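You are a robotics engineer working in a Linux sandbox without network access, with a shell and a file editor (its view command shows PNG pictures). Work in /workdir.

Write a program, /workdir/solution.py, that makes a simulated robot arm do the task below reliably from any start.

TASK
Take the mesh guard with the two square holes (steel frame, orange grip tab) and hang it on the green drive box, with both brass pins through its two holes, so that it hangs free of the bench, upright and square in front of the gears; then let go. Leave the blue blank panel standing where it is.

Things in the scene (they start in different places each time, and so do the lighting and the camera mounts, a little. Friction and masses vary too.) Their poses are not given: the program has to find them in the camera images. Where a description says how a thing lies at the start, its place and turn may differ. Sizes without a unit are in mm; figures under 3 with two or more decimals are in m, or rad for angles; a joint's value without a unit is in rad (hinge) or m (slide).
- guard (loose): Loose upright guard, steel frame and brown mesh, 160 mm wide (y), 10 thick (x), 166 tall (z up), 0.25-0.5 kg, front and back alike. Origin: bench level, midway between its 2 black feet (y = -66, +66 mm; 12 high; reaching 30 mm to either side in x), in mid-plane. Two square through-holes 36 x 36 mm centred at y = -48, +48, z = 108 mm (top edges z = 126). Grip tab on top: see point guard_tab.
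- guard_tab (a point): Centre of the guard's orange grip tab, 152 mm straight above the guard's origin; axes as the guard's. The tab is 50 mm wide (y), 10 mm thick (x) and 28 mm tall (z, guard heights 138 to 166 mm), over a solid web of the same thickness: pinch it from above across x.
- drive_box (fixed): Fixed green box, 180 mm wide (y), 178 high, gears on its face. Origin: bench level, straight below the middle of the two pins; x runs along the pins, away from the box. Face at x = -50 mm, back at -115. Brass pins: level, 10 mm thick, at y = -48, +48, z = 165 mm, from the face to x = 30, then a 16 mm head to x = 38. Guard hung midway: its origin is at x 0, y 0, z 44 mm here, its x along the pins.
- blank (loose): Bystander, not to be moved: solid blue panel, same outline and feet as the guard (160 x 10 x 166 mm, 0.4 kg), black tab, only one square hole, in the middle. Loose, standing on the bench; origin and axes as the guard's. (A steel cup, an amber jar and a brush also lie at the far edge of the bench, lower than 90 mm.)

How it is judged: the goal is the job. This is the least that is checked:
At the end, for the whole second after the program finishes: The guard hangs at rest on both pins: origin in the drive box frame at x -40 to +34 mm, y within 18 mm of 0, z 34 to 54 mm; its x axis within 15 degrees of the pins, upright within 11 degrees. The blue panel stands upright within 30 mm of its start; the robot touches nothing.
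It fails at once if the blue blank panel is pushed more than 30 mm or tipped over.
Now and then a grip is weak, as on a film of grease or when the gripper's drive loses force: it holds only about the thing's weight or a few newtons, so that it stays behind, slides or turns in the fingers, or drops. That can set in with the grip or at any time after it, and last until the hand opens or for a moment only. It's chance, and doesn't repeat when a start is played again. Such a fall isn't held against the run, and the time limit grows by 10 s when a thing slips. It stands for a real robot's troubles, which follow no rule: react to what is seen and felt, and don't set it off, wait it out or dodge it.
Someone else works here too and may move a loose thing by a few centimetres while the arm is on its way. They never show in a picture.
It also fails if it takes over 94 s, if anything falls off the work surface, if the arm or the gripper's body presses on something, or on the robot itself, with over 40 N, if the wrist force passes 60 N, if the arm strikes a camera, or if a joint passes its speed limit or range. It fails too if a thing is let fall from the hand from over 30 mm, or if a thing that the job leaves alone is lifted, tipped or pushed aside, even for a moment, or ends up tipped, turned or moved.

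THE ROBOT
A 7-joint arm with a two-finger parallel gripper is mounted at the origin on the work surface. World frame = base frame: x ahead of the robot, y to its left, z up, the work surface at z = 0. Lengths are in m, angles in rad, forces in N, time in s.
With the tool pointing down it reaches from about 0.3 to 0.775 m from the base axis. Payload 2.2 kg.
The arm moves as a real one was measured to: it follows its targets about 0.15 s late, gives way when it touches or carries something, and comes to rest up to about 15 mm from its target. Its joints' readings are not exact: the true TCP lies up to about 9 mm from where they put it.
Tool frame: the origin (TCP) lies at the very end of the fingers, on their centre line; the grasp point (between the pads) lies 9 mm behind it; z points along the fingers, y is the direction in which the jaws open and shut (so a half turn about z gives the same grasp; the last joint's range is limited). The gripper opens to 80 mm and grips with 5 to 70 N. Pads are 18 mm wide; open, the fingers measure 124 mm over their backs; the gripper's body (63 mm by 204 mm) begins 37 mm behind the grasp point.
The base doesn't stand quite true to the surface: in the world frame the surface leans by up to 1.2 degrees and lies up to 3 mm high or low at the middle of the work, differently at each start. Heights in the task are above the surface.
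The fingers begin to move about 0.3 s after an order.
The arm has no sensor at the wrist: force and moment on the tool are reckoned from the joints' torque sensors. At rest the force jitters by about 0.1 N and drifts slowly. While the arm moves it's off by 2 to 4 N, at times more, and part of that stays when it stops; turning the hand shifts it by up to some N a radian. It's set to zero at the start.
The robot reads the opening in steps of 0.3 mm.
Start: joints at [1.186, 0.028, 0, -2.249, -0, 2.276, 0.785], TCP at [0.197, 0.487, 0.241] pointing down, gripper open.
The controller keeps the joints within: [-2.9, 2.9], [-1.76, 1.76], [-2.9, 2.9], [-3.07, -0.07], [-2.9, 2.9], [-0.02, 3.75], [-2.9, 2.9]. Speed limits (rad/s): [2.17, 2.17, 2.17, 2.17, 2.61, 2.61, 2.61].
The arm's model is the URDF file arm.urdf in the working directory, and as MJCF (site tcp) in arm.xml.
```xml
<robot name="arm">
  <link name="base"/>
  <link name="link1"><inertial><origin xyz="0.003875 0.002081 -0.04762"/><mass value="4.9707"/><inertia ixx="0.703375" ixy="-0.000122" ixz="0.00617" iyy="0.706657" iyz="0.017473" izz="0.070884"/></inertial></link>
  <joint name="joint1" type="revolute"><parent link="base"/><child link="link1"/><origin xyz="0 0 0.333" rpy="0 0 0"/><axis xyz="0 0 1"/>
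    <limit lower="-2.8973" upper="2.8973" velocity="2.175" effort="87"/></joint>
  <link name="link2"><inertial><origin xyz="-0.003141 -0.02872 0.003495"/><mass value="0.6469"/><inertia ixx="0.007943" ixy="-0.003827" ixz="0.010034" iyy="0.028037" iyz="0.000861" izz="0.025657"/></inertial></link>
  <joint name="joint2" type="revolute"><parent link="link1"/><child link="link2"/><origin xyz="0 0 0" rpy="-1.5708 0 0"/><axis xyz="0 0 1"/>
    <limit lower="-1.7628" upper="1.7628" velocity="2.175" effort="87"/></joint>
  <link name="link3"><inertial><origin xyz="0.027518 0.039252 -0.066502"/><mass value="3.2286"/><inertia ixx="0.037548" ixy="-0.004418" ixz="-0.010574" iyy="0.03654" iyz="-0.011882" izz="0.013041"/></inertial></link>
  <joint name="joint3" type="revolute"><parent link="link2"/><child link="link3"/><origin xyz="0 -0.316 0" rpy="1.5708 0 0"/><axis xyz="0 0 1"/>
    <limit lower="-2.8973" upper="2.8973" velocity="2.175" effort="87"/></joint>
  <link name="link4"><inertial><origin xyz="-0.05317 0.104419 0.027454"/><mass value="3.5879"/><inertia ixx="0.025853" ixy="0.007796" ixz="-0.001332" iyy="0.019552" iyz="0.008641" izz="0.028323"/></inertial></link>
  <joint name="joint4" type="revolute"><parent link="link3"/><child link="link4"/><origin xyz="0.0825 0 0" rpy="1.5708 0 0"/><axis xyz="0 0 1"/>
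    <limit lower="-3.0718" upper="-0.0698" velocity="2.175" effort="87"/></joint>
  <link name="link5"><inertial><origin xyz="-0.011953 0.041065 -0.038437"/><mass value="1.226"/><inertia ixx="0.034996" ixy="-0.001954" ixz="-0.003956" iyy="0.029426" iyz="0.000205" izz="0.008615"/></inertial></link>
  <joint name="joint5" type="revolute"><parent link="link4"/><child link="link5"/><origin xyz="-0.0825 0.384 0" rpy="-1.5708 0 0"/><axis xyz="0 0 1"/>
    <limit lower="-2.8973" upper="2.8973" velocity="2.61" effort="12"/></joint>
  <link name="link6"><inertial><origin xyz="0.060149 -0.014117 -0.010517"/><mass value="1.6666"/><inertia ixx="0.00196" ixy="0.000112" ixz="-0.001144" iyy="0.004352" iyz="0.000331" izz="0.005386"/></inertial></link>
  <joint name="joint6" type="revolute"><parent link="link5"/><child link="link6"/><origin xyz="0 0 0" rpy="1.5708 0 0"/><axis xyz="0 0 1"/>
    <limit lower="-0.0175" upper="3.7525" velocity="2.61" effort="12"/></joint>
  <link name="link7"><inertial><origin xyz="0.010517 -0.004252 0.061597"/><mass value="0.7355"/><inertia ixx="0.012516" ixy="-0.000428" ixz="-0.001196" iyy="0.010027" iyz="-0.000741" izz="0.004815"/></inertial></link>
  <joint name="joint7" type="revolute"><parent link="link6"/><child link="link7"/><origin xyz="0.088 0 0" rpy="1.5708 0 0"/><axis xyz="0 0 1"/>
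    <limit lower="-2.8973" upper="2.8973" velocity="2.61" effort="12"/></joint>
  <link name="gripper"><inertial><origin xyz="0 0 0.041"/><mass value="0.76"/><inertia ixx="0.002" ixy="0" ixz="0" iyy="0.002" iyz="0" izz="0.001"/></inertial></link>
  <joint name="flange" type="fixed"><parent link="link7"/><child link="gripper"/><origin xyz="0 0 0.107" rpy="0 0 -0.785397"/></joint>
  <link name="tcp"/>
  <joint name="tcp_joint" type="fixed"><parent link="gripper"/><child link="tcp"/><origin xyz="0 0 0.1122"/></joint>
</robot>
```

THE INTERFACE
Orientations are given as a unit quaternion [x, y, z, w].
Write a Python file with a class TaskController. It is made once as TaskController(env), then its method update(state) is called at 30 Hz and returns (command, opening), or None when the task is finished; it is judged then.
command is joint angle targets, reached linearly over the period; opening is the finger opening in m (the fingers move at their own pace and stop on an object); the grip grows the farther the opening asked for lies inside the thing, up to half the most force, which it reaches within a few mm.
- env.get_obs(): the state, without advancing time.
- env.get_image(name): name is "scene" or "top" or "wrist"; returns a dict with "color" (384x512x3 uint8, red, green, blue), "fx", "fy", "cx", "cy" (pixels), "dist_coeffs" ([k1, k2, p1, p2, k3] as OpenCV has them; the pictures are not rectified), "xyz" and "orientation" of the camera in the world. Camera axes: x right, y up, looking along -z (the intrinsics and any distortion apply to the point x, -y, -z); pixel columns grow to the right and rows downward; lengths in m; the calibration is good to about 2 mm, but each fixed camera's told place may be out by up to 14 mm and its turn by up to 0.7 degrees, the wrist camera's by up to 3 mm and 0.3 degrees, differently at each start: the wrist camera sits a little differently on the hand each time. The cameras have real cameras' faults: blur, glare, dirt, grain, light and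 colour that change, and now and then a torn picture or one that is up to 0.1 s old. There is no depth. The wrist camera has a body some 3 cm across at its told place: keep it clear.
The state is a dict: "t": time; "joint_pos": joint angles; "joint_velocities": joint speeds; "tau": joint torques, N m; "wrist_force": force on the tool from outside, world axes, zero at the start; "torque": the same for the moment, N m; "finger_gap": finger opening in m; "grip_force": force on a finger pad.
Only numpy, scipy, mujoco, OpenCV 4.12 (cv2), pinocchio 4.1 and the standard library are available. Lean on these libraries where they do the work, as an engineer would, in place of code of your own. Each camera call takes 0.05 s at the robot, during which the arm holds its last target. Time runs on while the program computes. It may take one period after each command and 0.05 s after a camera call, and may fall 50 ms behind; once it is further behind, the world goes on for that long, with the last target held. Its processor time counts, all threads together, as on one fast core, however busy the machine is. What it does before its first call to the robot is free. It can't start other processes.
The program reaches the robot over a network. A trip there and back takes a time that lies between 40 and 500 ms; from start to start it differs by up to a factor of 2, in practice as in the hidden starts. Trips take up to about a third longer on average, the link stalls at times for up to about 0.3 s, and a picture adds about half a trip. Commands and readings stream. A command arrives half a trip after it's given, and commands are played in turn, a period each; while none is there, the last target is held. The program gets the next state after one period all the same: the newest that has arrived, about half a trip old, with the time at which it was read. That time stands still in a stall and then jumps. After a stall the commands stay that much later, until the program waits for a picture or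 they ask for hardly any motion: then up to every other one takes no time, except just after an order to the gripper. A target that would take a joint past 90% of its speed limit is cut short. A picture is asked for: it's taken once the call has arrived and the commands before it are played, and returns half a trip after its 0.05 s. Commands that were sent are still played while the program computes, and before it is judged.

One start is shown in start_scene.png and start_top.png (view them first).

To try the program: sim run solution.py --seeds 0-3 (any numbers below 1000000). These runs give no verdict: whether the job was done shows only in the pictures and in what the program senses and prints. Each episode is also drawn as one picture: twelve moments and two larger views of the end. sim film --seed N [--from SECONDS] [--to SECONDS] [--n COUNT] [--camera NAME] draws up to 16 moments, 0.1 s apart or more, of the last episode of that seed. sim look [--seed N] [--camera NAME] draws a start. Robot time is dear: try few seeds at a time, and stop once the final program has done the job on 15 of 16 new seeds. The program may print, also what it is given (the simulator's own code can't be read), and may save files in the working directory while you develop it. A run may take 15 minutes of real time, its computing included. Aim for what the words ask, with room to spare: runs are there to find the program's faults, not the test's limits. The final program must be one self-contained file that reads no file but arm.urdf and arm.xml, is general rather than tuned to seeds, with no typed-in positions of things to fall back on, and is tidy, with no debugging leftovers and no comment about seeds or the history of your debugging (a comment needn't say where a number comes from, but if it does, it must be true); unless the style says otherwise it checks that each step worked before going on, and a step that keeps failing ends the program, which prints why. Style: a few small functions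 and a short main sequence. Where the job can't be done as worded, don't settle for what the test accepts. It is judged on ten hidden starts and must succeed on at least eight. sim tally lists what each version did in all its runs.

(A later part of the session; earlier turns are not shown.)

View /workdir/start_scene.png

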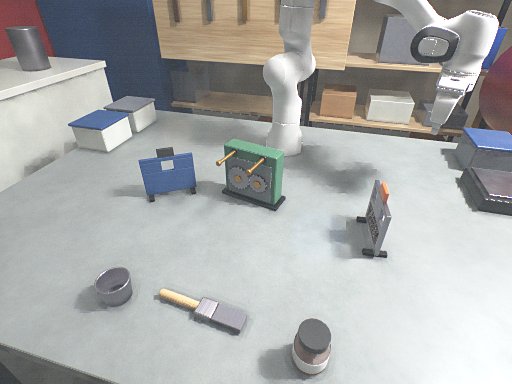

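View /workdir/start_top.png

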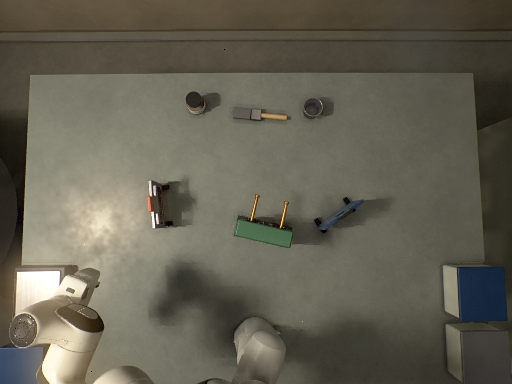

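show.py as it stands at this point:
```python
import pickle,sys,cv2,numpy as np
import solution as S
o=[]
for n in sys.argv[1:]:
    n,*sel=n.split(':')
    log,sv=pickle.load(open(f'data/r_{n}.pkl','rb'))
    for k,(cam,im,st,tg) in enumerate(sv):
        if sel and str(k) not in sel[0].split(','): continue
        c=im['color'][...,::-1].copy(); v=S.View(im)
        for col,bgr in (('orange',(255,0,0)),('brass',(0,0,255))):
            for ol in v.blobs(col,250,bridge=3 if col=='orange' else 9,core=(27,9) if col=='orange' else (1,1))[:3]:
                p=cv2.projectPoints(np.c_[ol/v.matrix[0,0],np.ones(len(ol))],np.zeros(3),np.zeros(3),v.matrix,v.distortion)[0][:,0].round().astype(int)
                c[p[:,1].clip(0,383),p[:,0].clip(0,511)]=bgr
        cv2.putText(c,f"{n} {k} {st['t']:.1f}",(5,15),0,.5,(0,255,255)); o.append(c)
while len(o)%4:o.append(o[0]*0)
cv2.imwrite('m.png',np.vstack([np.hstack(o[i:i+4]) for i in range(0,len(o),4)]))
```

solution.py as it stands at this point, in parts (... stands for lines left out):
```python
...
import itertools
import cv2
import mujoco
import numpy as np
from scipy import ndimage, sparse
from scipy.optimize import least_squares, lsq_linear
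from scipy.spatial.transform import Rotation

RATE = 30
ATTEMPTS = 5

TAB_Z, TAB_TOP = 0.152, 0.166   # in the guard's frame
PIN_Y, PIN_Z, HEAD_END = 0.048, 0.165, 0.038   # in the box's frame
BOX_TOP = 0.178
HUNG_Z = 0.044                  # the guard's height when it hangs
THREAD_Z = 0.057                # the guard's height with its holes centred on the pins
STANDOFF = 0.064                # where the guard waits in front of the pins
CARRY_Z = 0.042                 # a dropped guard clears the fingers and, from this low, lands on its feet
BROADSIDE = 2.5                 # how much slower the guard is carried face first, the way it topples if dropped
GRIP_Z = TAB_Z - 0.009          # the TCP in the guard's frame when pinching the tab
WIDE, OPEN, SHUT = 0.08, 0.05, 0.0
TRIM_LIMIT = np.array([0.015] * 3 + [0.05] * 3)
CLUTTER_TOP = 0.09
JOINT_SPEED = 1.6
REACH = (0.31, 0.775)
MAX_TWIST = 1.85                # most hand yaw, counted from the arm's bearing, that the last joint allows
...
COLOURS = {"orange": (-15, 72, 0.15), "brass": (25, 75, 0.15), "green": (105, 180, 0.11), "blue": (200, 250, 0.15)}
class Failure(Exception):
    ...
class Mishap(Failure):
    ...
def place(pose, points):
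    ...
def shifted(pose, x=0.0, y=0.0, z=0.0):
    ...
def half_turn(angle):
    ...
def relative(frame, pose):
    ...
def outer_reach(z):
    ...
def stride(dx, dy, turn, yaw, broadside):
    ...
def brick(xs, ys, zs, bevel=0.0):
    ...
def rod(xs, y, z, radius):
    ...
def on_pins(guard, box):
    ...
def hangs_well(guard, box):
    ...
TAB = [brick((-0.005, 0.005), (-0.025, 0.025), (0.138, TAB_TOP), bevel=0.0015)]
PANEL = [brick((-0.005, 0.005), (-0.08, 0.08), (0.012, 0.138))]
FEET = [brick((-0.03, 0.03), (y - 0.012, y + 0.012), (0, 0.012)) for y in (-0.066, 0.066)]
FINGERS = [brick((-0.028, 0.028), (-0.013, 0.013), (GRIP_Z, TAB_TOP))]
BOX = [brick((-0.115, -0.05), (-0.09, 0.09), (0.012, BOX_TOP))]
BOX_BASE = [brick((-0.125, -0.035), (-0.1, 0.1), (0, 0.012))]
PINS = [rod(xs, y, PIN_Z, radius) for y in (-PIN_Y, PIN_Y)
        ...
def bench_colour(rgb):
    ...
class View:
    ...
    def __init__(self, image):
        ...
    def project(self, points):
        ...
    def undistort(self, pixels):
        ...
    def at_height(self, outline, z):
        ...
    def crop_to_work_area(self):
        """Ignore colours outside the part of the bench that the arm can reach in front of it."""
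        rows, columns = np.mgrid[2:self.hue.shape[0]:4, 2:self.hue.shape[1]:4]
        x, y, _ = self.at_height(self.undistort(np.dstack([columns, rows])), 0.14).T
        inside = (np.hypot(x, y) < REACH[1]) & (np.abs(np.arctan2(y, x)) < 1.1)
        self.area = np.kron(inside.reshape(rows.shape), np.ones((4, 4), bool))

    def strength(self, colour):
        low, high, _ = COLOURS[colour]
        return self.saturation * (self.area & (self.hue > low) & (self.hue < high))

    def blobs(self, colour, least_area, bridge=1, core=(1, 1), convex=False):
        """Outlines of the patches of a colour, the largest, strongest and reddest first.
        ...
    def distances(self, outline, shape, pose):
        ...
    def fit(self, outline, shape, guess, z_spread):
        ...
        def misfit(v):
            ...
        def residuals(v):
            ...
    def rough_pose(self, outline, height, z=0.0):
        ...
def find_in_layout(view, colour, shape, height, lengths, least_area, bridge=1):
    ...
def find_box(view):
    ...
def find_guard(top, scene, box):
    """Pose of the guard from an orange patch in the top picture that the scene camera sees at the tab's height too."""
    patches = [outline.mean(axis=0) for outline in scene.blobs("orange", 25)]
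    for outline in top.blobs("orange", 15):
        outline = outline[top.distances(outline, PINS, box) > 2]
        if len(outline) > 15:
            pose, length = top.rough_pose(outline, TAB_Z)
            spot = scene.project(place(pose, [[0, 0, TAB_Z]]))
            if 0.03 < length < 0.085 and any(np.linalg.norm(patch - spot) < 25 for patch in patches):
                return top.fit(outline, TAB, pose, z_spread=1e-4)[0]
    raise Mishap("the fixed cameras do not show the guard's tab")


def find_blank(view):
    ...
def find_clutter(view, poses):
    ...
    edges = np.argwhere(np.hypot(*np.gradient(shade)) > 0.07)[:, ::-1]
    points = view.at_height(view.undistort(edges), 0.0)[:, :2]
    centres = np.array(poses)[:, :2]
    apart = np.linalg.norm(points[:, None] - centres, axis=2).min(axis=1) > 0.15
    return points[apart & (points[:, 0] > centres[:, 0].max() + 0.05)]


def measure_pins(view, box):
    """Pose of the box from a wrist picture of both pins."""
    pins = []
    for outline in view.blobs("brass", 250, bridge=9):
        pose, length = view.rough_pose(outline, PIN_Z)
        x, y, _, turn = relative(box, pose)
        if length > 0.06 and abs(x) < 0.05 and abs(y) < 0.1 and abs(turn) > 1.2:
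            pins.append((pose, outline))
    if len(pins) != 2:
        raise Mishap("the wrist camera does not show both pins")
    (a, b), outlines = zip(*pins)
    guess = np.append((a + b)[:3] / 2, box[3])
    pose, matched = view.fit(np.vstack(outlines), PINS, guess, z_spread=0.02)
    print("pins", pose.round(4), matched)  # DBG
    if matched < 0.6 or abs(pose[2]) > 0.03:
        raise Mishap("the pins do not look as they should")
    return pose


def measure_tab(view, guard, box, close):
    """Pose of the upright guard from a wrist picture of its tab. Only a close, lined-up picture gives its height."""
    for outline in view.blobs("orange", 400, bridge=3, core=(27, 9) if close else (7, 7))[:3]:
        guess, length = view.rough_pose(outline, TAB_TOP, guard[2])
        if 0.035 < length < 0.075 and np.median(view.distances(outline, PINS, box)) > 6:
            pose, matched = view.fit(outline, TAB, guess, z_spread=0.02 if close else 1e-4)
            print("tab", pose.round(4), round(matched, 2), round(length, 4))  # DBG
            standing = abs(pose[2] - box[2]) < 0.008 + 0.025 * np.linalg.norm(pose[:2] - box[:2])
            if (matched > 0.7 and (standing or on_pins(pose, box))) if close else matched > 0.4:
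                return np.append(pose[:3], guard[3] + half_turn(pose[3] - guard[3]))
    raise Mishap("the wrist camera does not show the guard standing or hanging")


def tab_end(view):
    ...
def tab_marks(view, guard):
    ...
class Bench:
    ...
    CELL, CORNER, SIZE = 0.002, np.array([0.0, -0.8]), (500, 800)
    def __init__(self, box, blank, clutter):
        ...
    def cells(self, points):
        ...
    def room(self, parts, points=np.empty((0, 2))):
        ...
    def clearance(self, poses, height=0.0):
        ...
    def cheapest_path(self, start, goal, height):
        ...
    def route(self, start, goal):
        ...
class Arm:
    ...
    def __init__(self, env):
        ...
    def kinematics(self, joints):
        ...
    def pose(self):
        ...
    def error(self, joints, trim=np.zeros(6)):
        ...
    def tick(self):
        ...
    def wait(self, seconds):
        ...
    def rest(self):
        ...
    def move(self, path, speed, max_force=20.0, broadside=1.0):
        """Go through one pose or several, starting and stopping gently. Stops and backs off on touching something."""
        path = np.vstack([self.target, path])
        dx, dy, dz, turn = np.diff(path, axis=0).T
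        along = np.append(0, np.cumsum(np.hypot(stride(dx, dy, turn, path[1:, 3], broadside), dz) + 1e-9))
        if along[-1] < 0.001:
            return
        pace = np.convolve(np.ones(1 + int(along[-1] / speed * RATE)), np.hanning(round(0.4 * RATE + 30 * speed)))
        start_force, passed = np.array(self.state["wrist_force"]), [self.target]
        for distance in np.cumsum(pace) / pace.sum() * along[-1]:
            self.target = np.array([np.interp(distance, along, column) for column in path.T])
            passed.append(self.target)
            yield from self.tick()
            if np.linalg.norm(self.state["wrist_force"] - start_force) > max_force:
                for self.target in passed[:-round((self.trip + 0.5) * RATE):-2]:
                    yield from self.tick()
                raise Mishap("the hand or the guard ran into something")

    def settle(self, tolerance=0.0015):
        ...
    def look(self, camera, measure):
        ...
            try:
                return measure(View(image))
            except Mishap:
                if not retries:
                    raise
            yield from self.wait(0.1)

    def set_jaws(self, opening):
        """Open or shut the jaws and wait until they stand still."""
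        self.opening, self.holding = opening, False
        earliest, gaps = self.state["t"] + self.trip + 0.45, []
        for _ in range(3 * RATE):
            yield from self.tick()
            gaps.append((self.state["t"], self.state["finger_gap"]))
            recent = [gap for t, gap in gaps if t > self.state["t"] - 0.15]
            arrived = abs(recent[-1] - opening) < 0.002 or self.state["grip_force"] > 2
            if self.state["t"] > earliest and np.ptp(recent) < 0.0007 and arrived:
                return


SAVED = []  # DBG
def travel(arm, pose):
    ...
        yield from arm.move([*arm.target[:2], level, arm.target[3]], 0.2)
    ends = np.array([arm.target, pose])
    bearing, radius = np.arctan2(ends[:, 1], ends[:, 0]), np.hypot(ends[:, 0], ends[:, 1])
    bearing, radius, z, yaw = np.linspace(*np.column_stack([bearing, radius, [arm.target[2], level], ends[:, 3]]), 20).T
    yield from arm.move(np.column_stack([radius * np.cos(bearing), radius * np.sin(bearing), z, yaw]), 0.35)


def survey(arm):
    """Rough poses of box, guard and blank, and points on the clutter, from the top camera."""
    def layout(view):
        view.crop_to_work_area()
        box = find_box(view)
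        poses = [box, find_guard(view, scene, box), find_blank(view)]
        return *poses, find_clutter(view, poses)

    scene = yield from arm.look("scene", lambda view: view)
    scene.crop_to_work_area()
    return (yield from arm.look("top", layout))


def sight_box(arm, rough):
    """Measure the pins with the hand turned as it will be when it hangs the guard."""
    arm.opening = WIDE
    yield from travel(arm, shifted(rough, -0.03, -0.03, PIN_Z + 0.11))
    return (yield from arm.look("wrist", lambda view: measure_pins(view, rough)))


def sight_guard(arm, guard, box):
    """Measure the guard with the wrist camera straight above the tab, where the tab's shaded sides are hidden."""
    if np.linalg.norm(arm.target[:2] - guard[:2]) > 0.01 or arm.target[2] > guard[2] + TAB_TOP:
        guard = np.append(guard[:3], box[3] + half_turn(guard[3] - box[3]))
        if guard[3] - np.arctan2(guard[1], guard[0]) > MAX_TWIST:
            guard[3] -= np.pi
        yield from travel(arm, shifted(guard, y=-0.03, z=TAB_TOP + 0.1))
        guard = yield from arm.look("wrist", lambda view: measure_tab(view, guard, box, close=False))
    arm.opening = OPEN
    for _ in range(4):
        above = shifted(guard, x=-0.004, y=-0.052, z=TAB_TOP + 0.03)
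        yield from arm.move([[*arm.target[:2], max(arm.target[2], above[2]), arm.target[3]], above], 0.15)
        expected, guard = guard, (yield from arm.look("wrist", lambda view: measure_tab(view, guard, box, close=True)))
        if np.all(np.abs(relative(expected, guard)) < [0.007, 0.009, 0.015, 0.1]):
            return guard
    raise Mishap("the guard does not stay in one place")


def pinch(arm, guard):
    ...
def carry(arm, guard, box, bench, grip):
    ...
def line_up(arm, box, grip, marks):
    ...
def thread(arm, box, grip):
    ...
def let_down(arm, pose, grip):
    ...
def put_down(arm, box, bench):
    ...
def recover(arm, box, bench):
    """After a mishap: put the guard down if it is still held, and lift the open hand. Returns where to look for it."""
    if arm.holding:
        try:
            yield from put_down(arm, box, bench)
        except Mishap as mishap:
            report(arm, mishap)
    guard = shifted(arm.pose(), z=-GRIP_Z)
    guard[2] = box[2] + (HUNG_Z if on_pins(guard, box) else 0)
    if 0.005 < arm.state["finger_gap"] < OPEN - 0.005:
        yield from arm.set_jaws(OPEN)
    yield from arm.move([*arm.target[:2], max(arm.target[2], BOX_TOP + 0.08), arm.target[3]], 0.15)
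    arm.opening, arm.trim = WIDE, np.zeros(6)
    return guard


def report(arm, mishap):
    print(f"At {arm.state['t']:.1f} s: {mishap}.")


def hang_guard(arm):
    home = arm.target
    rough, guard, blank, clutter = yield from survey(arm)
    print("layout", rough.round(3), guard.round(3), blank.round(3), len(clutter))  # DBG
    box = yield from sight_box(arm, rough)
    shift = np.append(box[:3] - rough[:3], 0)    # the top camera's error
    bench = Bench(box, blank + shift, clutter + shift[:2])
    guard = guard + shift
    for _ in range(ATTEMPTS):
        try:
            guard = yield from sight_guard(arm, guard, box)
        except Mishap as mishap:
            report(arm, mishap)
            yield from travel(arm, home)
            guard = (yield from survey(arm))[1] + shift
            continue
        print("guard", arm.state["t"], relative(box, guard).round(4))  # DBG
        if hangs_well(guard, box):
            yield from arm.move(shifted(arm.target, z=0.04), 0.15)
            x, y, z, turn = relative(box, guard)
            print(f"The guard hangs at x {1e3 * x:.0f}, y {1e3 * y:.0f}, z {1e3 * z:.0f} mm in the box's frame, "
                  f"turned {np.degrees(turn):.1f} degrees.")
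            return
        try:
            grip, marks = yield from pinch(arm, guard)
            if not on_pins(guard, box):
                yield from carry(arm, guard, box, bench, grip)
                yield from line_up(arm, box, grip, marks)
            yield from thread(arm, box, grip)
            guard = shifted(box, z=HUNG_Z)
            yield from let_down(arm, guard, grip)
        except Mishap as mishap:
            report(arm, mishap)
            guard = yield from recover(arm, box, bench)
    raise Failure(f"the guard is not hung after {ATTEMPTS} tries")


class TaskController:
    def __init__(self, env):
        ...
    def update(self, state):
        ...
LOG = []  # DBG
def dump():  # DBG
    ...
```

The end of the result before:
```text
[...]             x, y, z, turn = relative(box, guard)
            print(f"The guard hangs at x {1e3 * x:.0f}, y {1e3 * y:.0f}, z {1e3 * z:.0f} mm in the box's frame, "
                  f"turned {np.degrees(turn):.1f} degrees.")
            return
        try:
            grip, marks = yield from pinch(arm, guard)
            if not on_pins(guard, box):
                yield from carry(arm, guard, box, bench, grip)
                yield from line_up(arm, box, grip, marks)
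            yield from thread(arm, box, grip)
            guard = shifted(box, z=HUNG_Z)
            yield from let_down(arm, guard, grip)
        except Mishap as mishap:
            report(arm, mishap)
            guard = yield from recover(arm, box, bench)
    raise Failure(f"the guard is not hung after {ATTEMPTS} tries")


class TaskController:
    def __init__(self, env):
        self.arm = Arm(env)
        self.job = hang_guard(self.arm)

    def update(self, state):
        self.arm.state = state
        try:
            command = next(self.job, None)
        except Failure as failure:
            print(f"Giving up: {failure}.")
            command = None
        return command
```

```bash
cd /workdir; python3 show.py 1154133:6,7,8,12,13,14,15,16; python3 -c "
import pickle,numpy as np
from solution import *
np.set_printoptions(precision=4,suppress=True)
b=np.array([ 0.4989,-0.399,0.0077,-0.1438])
l,_=pickle.load(open(f'data/r_1154133.pkl','rb'))
class E:
  def get_obs(s): return l[0][0]
a=Arm(E())
for s,t in l[::4]:
    a.state=s
    if 27<s['t']<33: print(round(s['t'],2),relative(b,t),relative(b,a.pose()),s['finger_gap'],round(s['grip_force'],1),s['wrist_force'].round(1))
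"
```

View /workdir/m.png

```text
27.23 [ 0.0558  0.0154  0.1994 -0.    ] [ 0.0559  0.016   0.1979 -0.003 ] 0.009796 34.6 [-1.5 -0.6 -2.4]
27.37 [ 0.0535  0.0154  0.1994 -0.    ] [ 0.0559  0.016   0.1979 -0.003 ] 0.009796 34.6 [-1.6 -0.5 -2.3]
27.5 [ 0.0492  0.0154  0.1994 -0.    ] [ 0.0559  0.0161  0.1979 -0.003 ] 0.009796 34.6 [-1.3 -0.4 -2.2]
27.54 [ 0.0446  0.0154  0.1994 -0.    ] [ 0.0559  0.016   0.1979 -0.003 ] 0.009796 34.6 [-1.5 -0.5 -2.4]
27.74 [ 0.04    0.0154  0.1994 -0.    ] [ 0.0557  0.016   0.1977 -0.003 ] 0.009796 34.6 [-1.2 -0.4 -2. ]
27.91 [ 0.0355  0.0154  0.1994 -0.    ] [ 0.0527  0.0156  0.1971 -0.0031] 0.009796 34.6 [-0.7 -1.  -2.8]
28.04 [ 0.0309  0.0154  0.1994 -0.    ] [ 0.0508  0.0155  0.1975 -0.0032] 0.009796 34.6 [-0.1 -1.1 -2.5]
28.16 [ 0.0263  0.0154  0.1994 -0.    ] [ 0.0478  0.0158  0.1975 -0.003 ] 0.009796 34.6 [-0.4 -0.6 -2.6]
28.27 [ 0.0218  0.0154  0.1994 -0.    ] [ 0.0439  0.0157  0.1975 -0.0021] 0.009796 34.7 [ 1.2 -0.7 -4.4]
28.43 [ 0.0172  0.0154  0.1994 -0.    ] [0.0428 0.0157 0.1983 0.005 ] 0.009796 34.8 [ 4.1 -1.7 -3.9]
28.57 [ 0.0126  0.0154  0.1994 -0.    ] [0.0421 0.0158 0.1985 0.0059] 0.009796 34.9 [ 7.5 -1.7 -4.4]
28.69 [ 0.0195  0.0154  0.1994 -0.    ] [0.0415 0.0159 0.1987 0.0063] 0.010112 35.1 [10.9 -1.1 -4.6]
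28.75 [ 0.0286  0.0154  0.1994 -0.    ] [0.0412 0.0159 0.1988 0.0066] 0.010112 35.2 [12.8 -1.3 -5. ]
28.75 [ 0.0378  0.0154  0.1994 -0.    ] [0.0412 0.0159 0.1988 0.0066] 0.010112 35.2 [12.8 -1.3 -5. ]
29.1 [ 0.0401  0.0154  0.1994 -0.    ] [0.039  0.016  0.1998 0.0074] 0.010428 36.5 [18.  -2.3 -4.2]
29.23 [ 0.0415  0.0146  0.1994 -0.    ] [0.0386 0.0157 0.2017 0.0068] 0.010428 36.6 [17.  -3.1 -4.1]
29.37 [ 0.045   0.0127  0.1994 -0.    ] [0.039  0.0159 0.2023 0.0073] 0.010112 36.1 [14.5 -4.6 -3.2]
29.48 [ 0.049   0.0106  0.1994 -0.    ] [0.0398 0.0163 0.2029 0.0083] 0.010112 35.3 [10.7 -3.7 -4.2]
29.63 [ 0.053   0.0085  0.1994 -0.    ] [0.0412 0.0165 0.2032 0.0094] 0.009796 34.7 [ 4.5 -1.5 -0.8]
29.72 [ 0.057   0.0064  0.1994 -0.    ] [0.0413 0.0165 0.2028 0.0094] 0.009796 34.7 [ 3.7 -0.7 -0.7]
29.89 [ 0.061   0.0042  0.1994 -0.    ] [0.0417 0.0163 0.2024 0.0094] 0.009796 34.6 [ 2.2 -0.9 -1.2]
30.04 [ 0.061   0.0042  0.1994 -0.    ] [0.0426 0.0158 0.2016 0.0093] 0.009796 34.6 [-0.8 -0.4 -1.1]
30.16 [ 0.053   0.0085  0.1994 -0.    ] [0.0441 0.0148 0.2007 0.0089] 0.009796 34.6 [-0.8 -1.  -1.7]
30.29 [ 0.045   0.0127  0.1994 -0.    ] [0.0478 0.0126 0.2006 0.0085] 0.009796 34.6 [-0.  -0.4 -2.2]
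30.42 [ 0.0405  0.0151  0.1994 -0.    ] [0.0516 0.0106 0.2008 0.0085] 0.009796 34.6 [ 0.6  1.  -1.7]
30.57 [ 0.0405  0.0151  0.1994 -0.    ] [0.056  0.0083 0.2006 0.0085] 0.009796 34.6 [ 1.1  0.1 -2.3]
30.68 [ 0.0405  0.0151  0.1994 -0.    ] [0.0562 0.0081 0.1996 0.0084] 0.009796 34.6 [ 1.5  1.2 -2.7]
30.8 [ 0.0405  0.0151  0.1994 -0.    ] [0.0545 0.009  0.1978 0.0084] 0.009796 34.6 [ 2.   0.2 -1.9]
30.9 [ 0.0405  0.0151  0.1994 -0.    ] [0.0506 0.0111 0.1955 0.0084] 0.009796 34.6 [ 1.   0.  -3.4]
31.1 [ 0.0405  0.0151  0.1994 -0.    ] [0.0431 0.015  0.1968 0.0084] 0.009796 34.6 [ 0.7 -0.7 -3.7]
31.22 [ 0.0405  0.0151  0.1994 -0.    ] [0.0429 0.015  0.1991 0.0083] 0.012639999999999998 0.0 [-0.9 -0.5  0.2]
31.37 [ 0.0405  0.0151  0.1994 -0.    ] [0.0427 0.0151 0.201  0.0082] 0.026227999999999998 0.0 [-0.5 -0.3 -0.3]
31.5 [ 0.0405  0.0151  0.1994 -0.    ] [0.0424 0.0153 0.2008 0.0083] 0.0395 0.0 [-0.7 -0.1 -0.5]
31.64 [ 0.0405  0.0151  0.1994 -0.    ] [0.0422 0.0154 0.2006 0.0083] 0.049296 0.0 [-0.5 -0.2 -0.6]
31.76 [ 0.0405  0.0151  0.1994 -0.    ] [0.0422 0.0153 0.2006 0.0082] 0.049928 0.0 [-0.4 -0.3 -0.2]
31.87 [ 0.0405  0.0151  0.1999 -0.    ] [0.0422 0.0154 0.2006 0.0083] 0.049928 0.0 [-0.4 -0.4 -0.1]
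31.98 [ 0.0405  0.0151  0.2057 -0.    ] [0.0422 0.0154 0.2006 0.0083] 0.049928 0.0 [-0.4 -0.4 -0.4]
32.11 [ 0.0405  0.0151  0.2204 -0.    ] [0.0422 0.0154 0.2006 0.0083] 0.049928 0.0 [-0.5 -0.5 -0.4]
32.28 [ 0.0405  0.0151  0.2375 -0.    ] [0.0422 0.0154 0.2006 0.0083] 0.049928 0.0 [-0.5 -0.5 -0.4]
32.43 [ 0.0405  0.0151  0.248  -0.    ] [0.0426 0.0152 0.2029 0.0083] 0.049928 0.0 [-0.5 -0.  -1.8]
32.57 [ 0.0405  0.0151  0.2503 -0.    ] [0.0436 0.0146 0.2116 0.0083] 0.049928 0.0 [-0.8 -0.1 -1.9]
32.67 [ 0.0405  0.0151  0.2503 -0.    ] [0.043  0.015  0.2238 0.0085] 0.049928 0.0 [-2.8 -2.  -2.6]
32.84 [0.0411 0.0135 0.2511 0.0004] [0.0412 0.0159 0.2447 0.0086] 0.049928 0.0 [-1.5 -0.3 -0.6]
32.92 [0.0436 0.0057 0.2547 0.0024] [0.0404 0.0163 0.2507 0.0087] 0.049928 0.0 [-1.5 -0.1  0.9]
```

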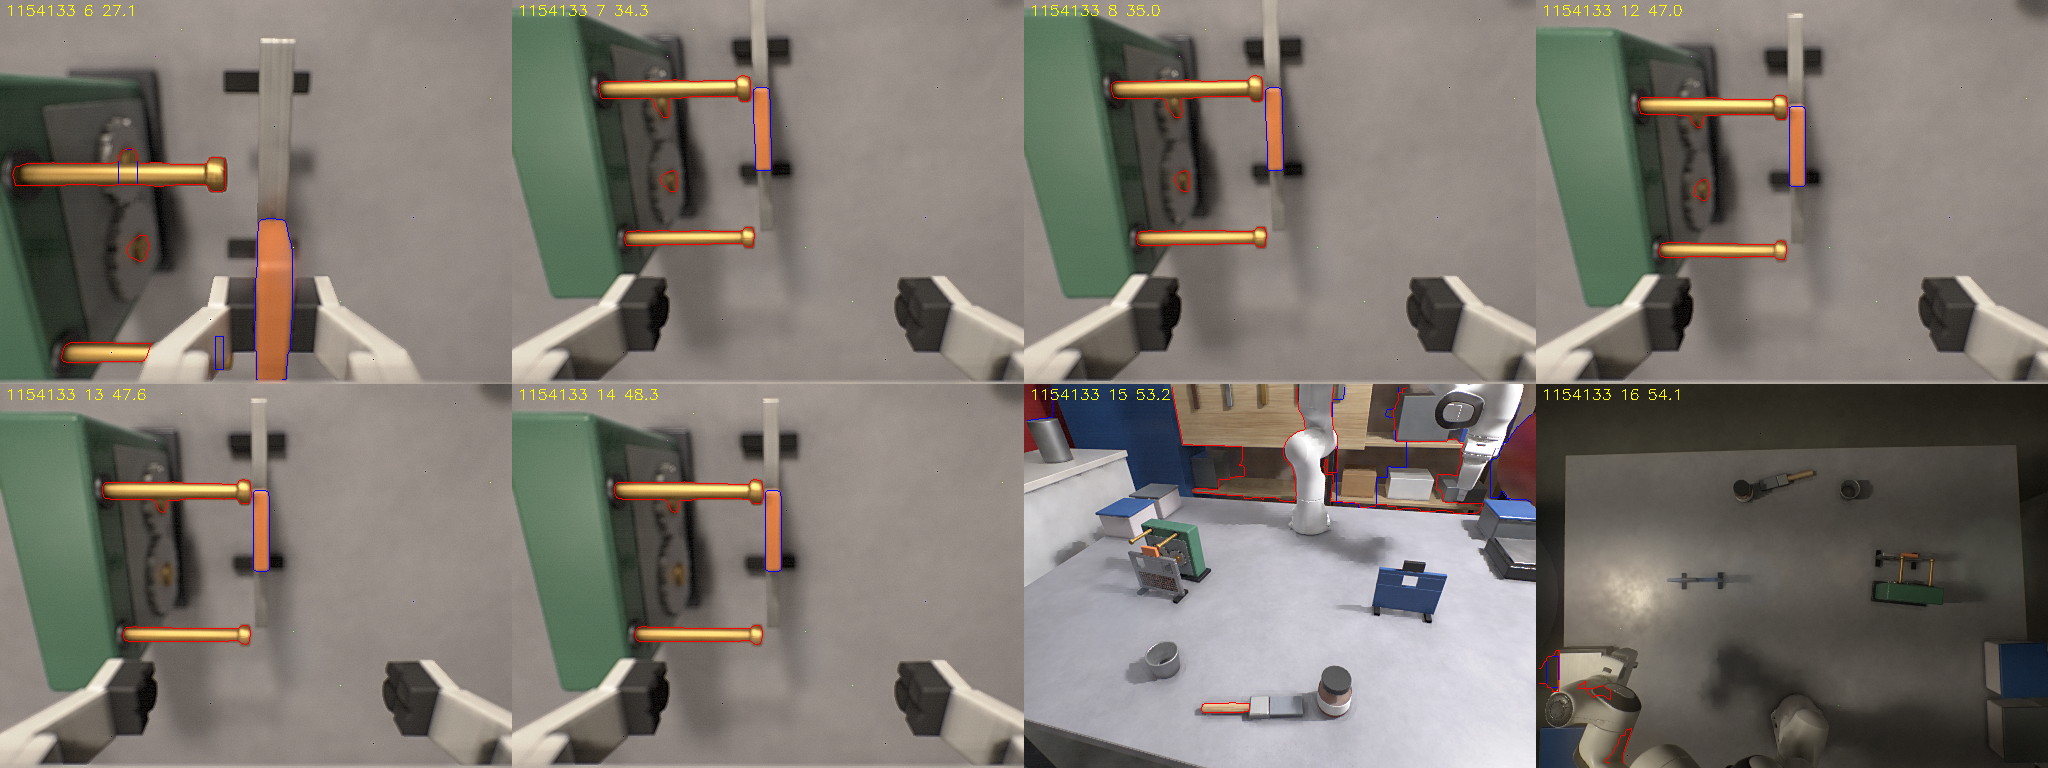

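```bash
cd /workdir; python3 - <<'E'
s=open('solution.py').read()
def rep(a,b):
    global s
    assert a in s,a
    s=s.replace(a,b)
def between(a,b,new):
    global s
    i=s.index(a); j=s.index(b,i); s=s[:i]+new+s[j:]
rep("# a dropped guard clears the fingers and, from this low, lands on its feet","# low, so that a dropped guard tends to land on its feet, yet clear of the fingers")
rep('''    def strength(''','''    def hide(self, shape, pose, margin):
        """Ignore colours on a known shape and within a margin, in pixels, around it."""
        covered = np.zeros(self.area.shape, np.uint8)
        for part in shape:
            rays = np.column_stack([self.project(place(pose, part)) / self.matrix[0, 0], np.ones(len(part))])
            pixels = cv2.projectPoints(rays.clip(-1.5, 1.5), np.zeros(3), np.zeros(3), self.matrix, self.distortion)[0]
            cv2.fillConvexPoly(covered, cv2.convexHull(np.rint(pixels).astype(np.int32)), 1)
        self.area &= cv2.dilate(covered, np.ones((2 * margin + 1,) * 2, np.uint8)) == 0

    def strength(''')
between("    for outline in top.blobs(","    raise Mishap(\"the fixed",'''    top.hide(PINS, box, margin=2)
    for outline in top.blobs("orange", 15):
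        pose, length = top.rough_pose(outline, TAB_Z)
        spot = scene.project(place(pose, [[0, 0, TAB_Z]]))
        if 0.03 < length < 0.085 and any(np.linalg.norm(patch - spot) < 25 for patch in patches):
            return top.fit(outline, TAB, pose, z_spread=1e-4)[0]
''')
rep('''gives its height."""
''','''gives its height."""
    if not (close and on_pins(guard, box)):    # the tab of a hung guard may overlap the pins below it
        view.hide(PINS, box, margin=4)
''')
rep('''def measure_pins(''','''def find_layout(top, scene):
    """Rough poses of box, guard and blank, and points on the clutter, from the fixed cameras."""
    top.crop_to_work_area()
    scene.crop_to_work_area()
    box, blank = find_box(top), find_blank(top)
    guard = find_guard(top, scene, box)
    return box, guard, blank, find_clutter(top, [box, guard, blank])


def measure_pins(''')
between("def survey(","def sight_box","")
between("    def look(","    def set_jaws",'''    def picture(self, camera):
        asked = self.env.get_obs()["t"]
        image = self.env.get_image(camera)
        self.state = self.env.get_obs()
        self.trip = min(self.trip, (self.state["t"] - asked) / 1.3)
        SAVED.append((camera, image, self.state, self.target))  # DBG
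        return View(image)

    def look(self, measure, cameras=("wrist",)):
        """What measure makes of pictures taken at rest; bad pictures are taken again."""
        yield from self.wait(0.4)
        for retries in (2, 1, 0):
            try:
                return measure(*map(self.picture, cameras))
            except Mishap:
                if not retries:
                    raise
            yield from self.wait(0.1)

''')
rep('arm.look("wrist", ','arm.look(')
rep('''self.trip + 0.5) * RATE):-2]:
                    yield from self.tick()
''','''self.trip + 1.0) * RATE):-2]:
                    yield from self.tick()
                yield from self.rest()
''')
rep('''            report(arm, mishap)
    guard = shifted(arm.pose()''','''            if arm.holding:
                raise Failure(f"the guard cannot be put down: {mishap}") from mishap
            report(arm, mishap)
    guard = shifted(arm.pose()''')
between("def hang_guard(","class TaskController",'''def pick_and_hang(arm, guard, box, bench):
    """One try at the job. Returns where to look for the guard afterwards."""
    try:
        grip, marks = yield from pinch(arm, guard)
        if not on_pins(guard, box):
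            yield from carry(arm, guard, box, bench, grip)
            yield from line_up(arm, box, grip, marks)
        yield from thread(arm, box, grip)
        yield from let_down(arm, shifted(box, z=HUNG_Z), grip)
        return shifted(box, z=HUNG_Z)
    except Mishap as mishap:
        report(arm, mishap)
        return (yield from recover(arm, box, bench))


def withdraw(arm, guard, box):
    yield from arm.move(shifted(arm.target, z=0.04), 0.15)
    x, y, z, turn = relative(box, guard)
    print(f"The guard hangs at x {1e3 * x:.0f}, y {1e3 * y:.0f}, z {1e3 * z:.0f} mm in the box's frame, "
          f"turned {np.degrees(turn):.1f} degrees.")


def hang_guard(arm):
    home = arm.target
    rough_box, guard, blank, clutter = yield from arm.look(find_layout, FIXED_CAMERAS)
    box = yield from sight_box(arm, rough_box)
    shift = np.append(box[:3] - rough_box[:3], 0)    # the top camera's error
    bench = Bench(box, blank + shift, clutter + shift[:2])
    guard = guard + shift
    for _ in range(ATTEMPTS):
        try:
            guard = yield from sight_guard(arm, guard, box)
        except Mishap as mishap:
            report(arm, mishap)
            yield from travel(arm, home)
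            guard = (yield from arm.look(find_layout, FIXED_CAMERAS))[1] + shift
            continue
        if hangs_well(guard, box):
            return (yield from withdraw(arm, guard, box))
        guard = yield from pick_and_hang(arm, guard, box, bench)
    raise Failure(f"the guard is not seen hanging after {ATTEMPTS} tries")


''')
rep("ATTEMPTS = 5\n",'ATTEMPTS = 5\nFIXED_CAMERAS = ("top", "scene")\n')
open('solution.py','w').write(s)
open('bump.py','w').write(s+'''
_p=pinch; _n=[]
def pinch(arm,guard):
    g,m=yield from _p(arm,guard)
    if not _n: g=g+[0,0.017,0]; _n.append(1)
    return g,m
''')
E
python3 - <<'E'
import pickle,glob,solution as S,numpy as np
from solution import *
S.print=lambda *a:None
np.set_printoptions(precision=3,suppress=True)
for n in glob.glob('data/r_11*'):
    sv=pickle.load(open(n,'rb'))[1]; print(n,find_layout(View(sv[1][1]),View(sv[0][1]))[1])
sv=pickle.load(open('data/r_1154133.pkl','rb'))[1]; b=np.array([ 0.4989,-0.399,0.0077,-0.1438])
for k in (7,12,13): print(relative(b,measure_tab(View(sv[k][1]),shifted(b,x=.04),b,False)))
E
sim run bump.py --seeds 32 | grep -v 'settle\|drawn\|marks'
```

```text
data/r_1126757.pkl [ 0.568 -0.187 -0.     1.201]
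data/r_1151645.pkl [ 0.605 -0.18  -0.    -1.043]
data/r_1138562.pkl [ 0.557  0.204 -0.    -0.888]
data/r_1142081.pkl [ 0.609 -0.188 -0.    -0.238]
data/r_1154133.pkl [ 0.442 -0.023 -0.    -0.739]
data/r_1126979.pkl [ 0.55   0.188 -0.     0.67 ]
data/r_1133810.pkl [ 0.528 -0.004 -0.    -0.882]
data/r_1155134.pkl [ 0.453  0.224 -0.    -1.226]
data/r_1129545.pkl [ 0.549  0.352 -0.    -1.215]
[ 0.045  0.024 -0.     0.016]
[ 0.045  0.023 -0.     0.013]
[ 0.046  0.023 -0.     0.009]
seed 32: ran (64.82 s, 0.07 s of it while the program computed)
  peaks (forces smoothed over 0.04 s; joint_speed as a share of its limit): {'wrist_N': 16.05, 'joint_speed': 0.44}
  printed:
    pins [ 0.4991 -0.399   0.0077 -0.144 ] 0.986013986013986
    tab [ 0.4484 -0.0494  0.0077 -0.7551] 1.0 0.0491
    tab [ 0.4484 -0.0476  0.0058 -0.7412] 1.0 0.0478
    grip 17.1167 [ 0.000e+00 -1.000e-04  1.428e-01] 0.009796 34.97923135757446
    gaps 0.042 [0.159969 0.02    ] 0.020000001415610313 35 0.7208133428047999
    edge 29.15 [  0.  -47.8] 34.978067278862 [-0.5 -1.1 -1.8]
    At 31.6 s: the hand or the guard ran into something.
    down 35.15 [-0.0092  0.0061  0.1428  0.0041] [-1.2  1.1  2.4]
    tab [ 0.556  -0.3951  0.0077 -0.1611] 1.0 0.0497
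    tab [ 0.5568 -0.3934  0.0068 -0.1468] 1.0 0.0487
    grip 48.6667 [ 0.     -0.0009  0.1415] 0.009796 34.99532997608185
    gaps 0.042 [0.012 0.02 ] 0.012000000104308128 9 0.6949615956497881
    edge 54.7917 [  0.  -48.1] 34.99436616897583 [ 0.3 -2.4 -3.4]
    in 57.4583 [-0.0043  0.0008  0.199  -0.0027] [ 0.6 -1.3 -3.1]
    down 58.9583 [-0.0064  0.0021  0.1404 -0.    ] [ 1.6 -1.9 -2. ]
    tab [ 0.4931 -0.3946  0.0517 -0.1454] 1.0 0.0487
    The guard hangs at x -7, y 4, z 44 mm in the box's frame, turned -0.1 degrees.
    data/r_429478.pkl
1 run
```

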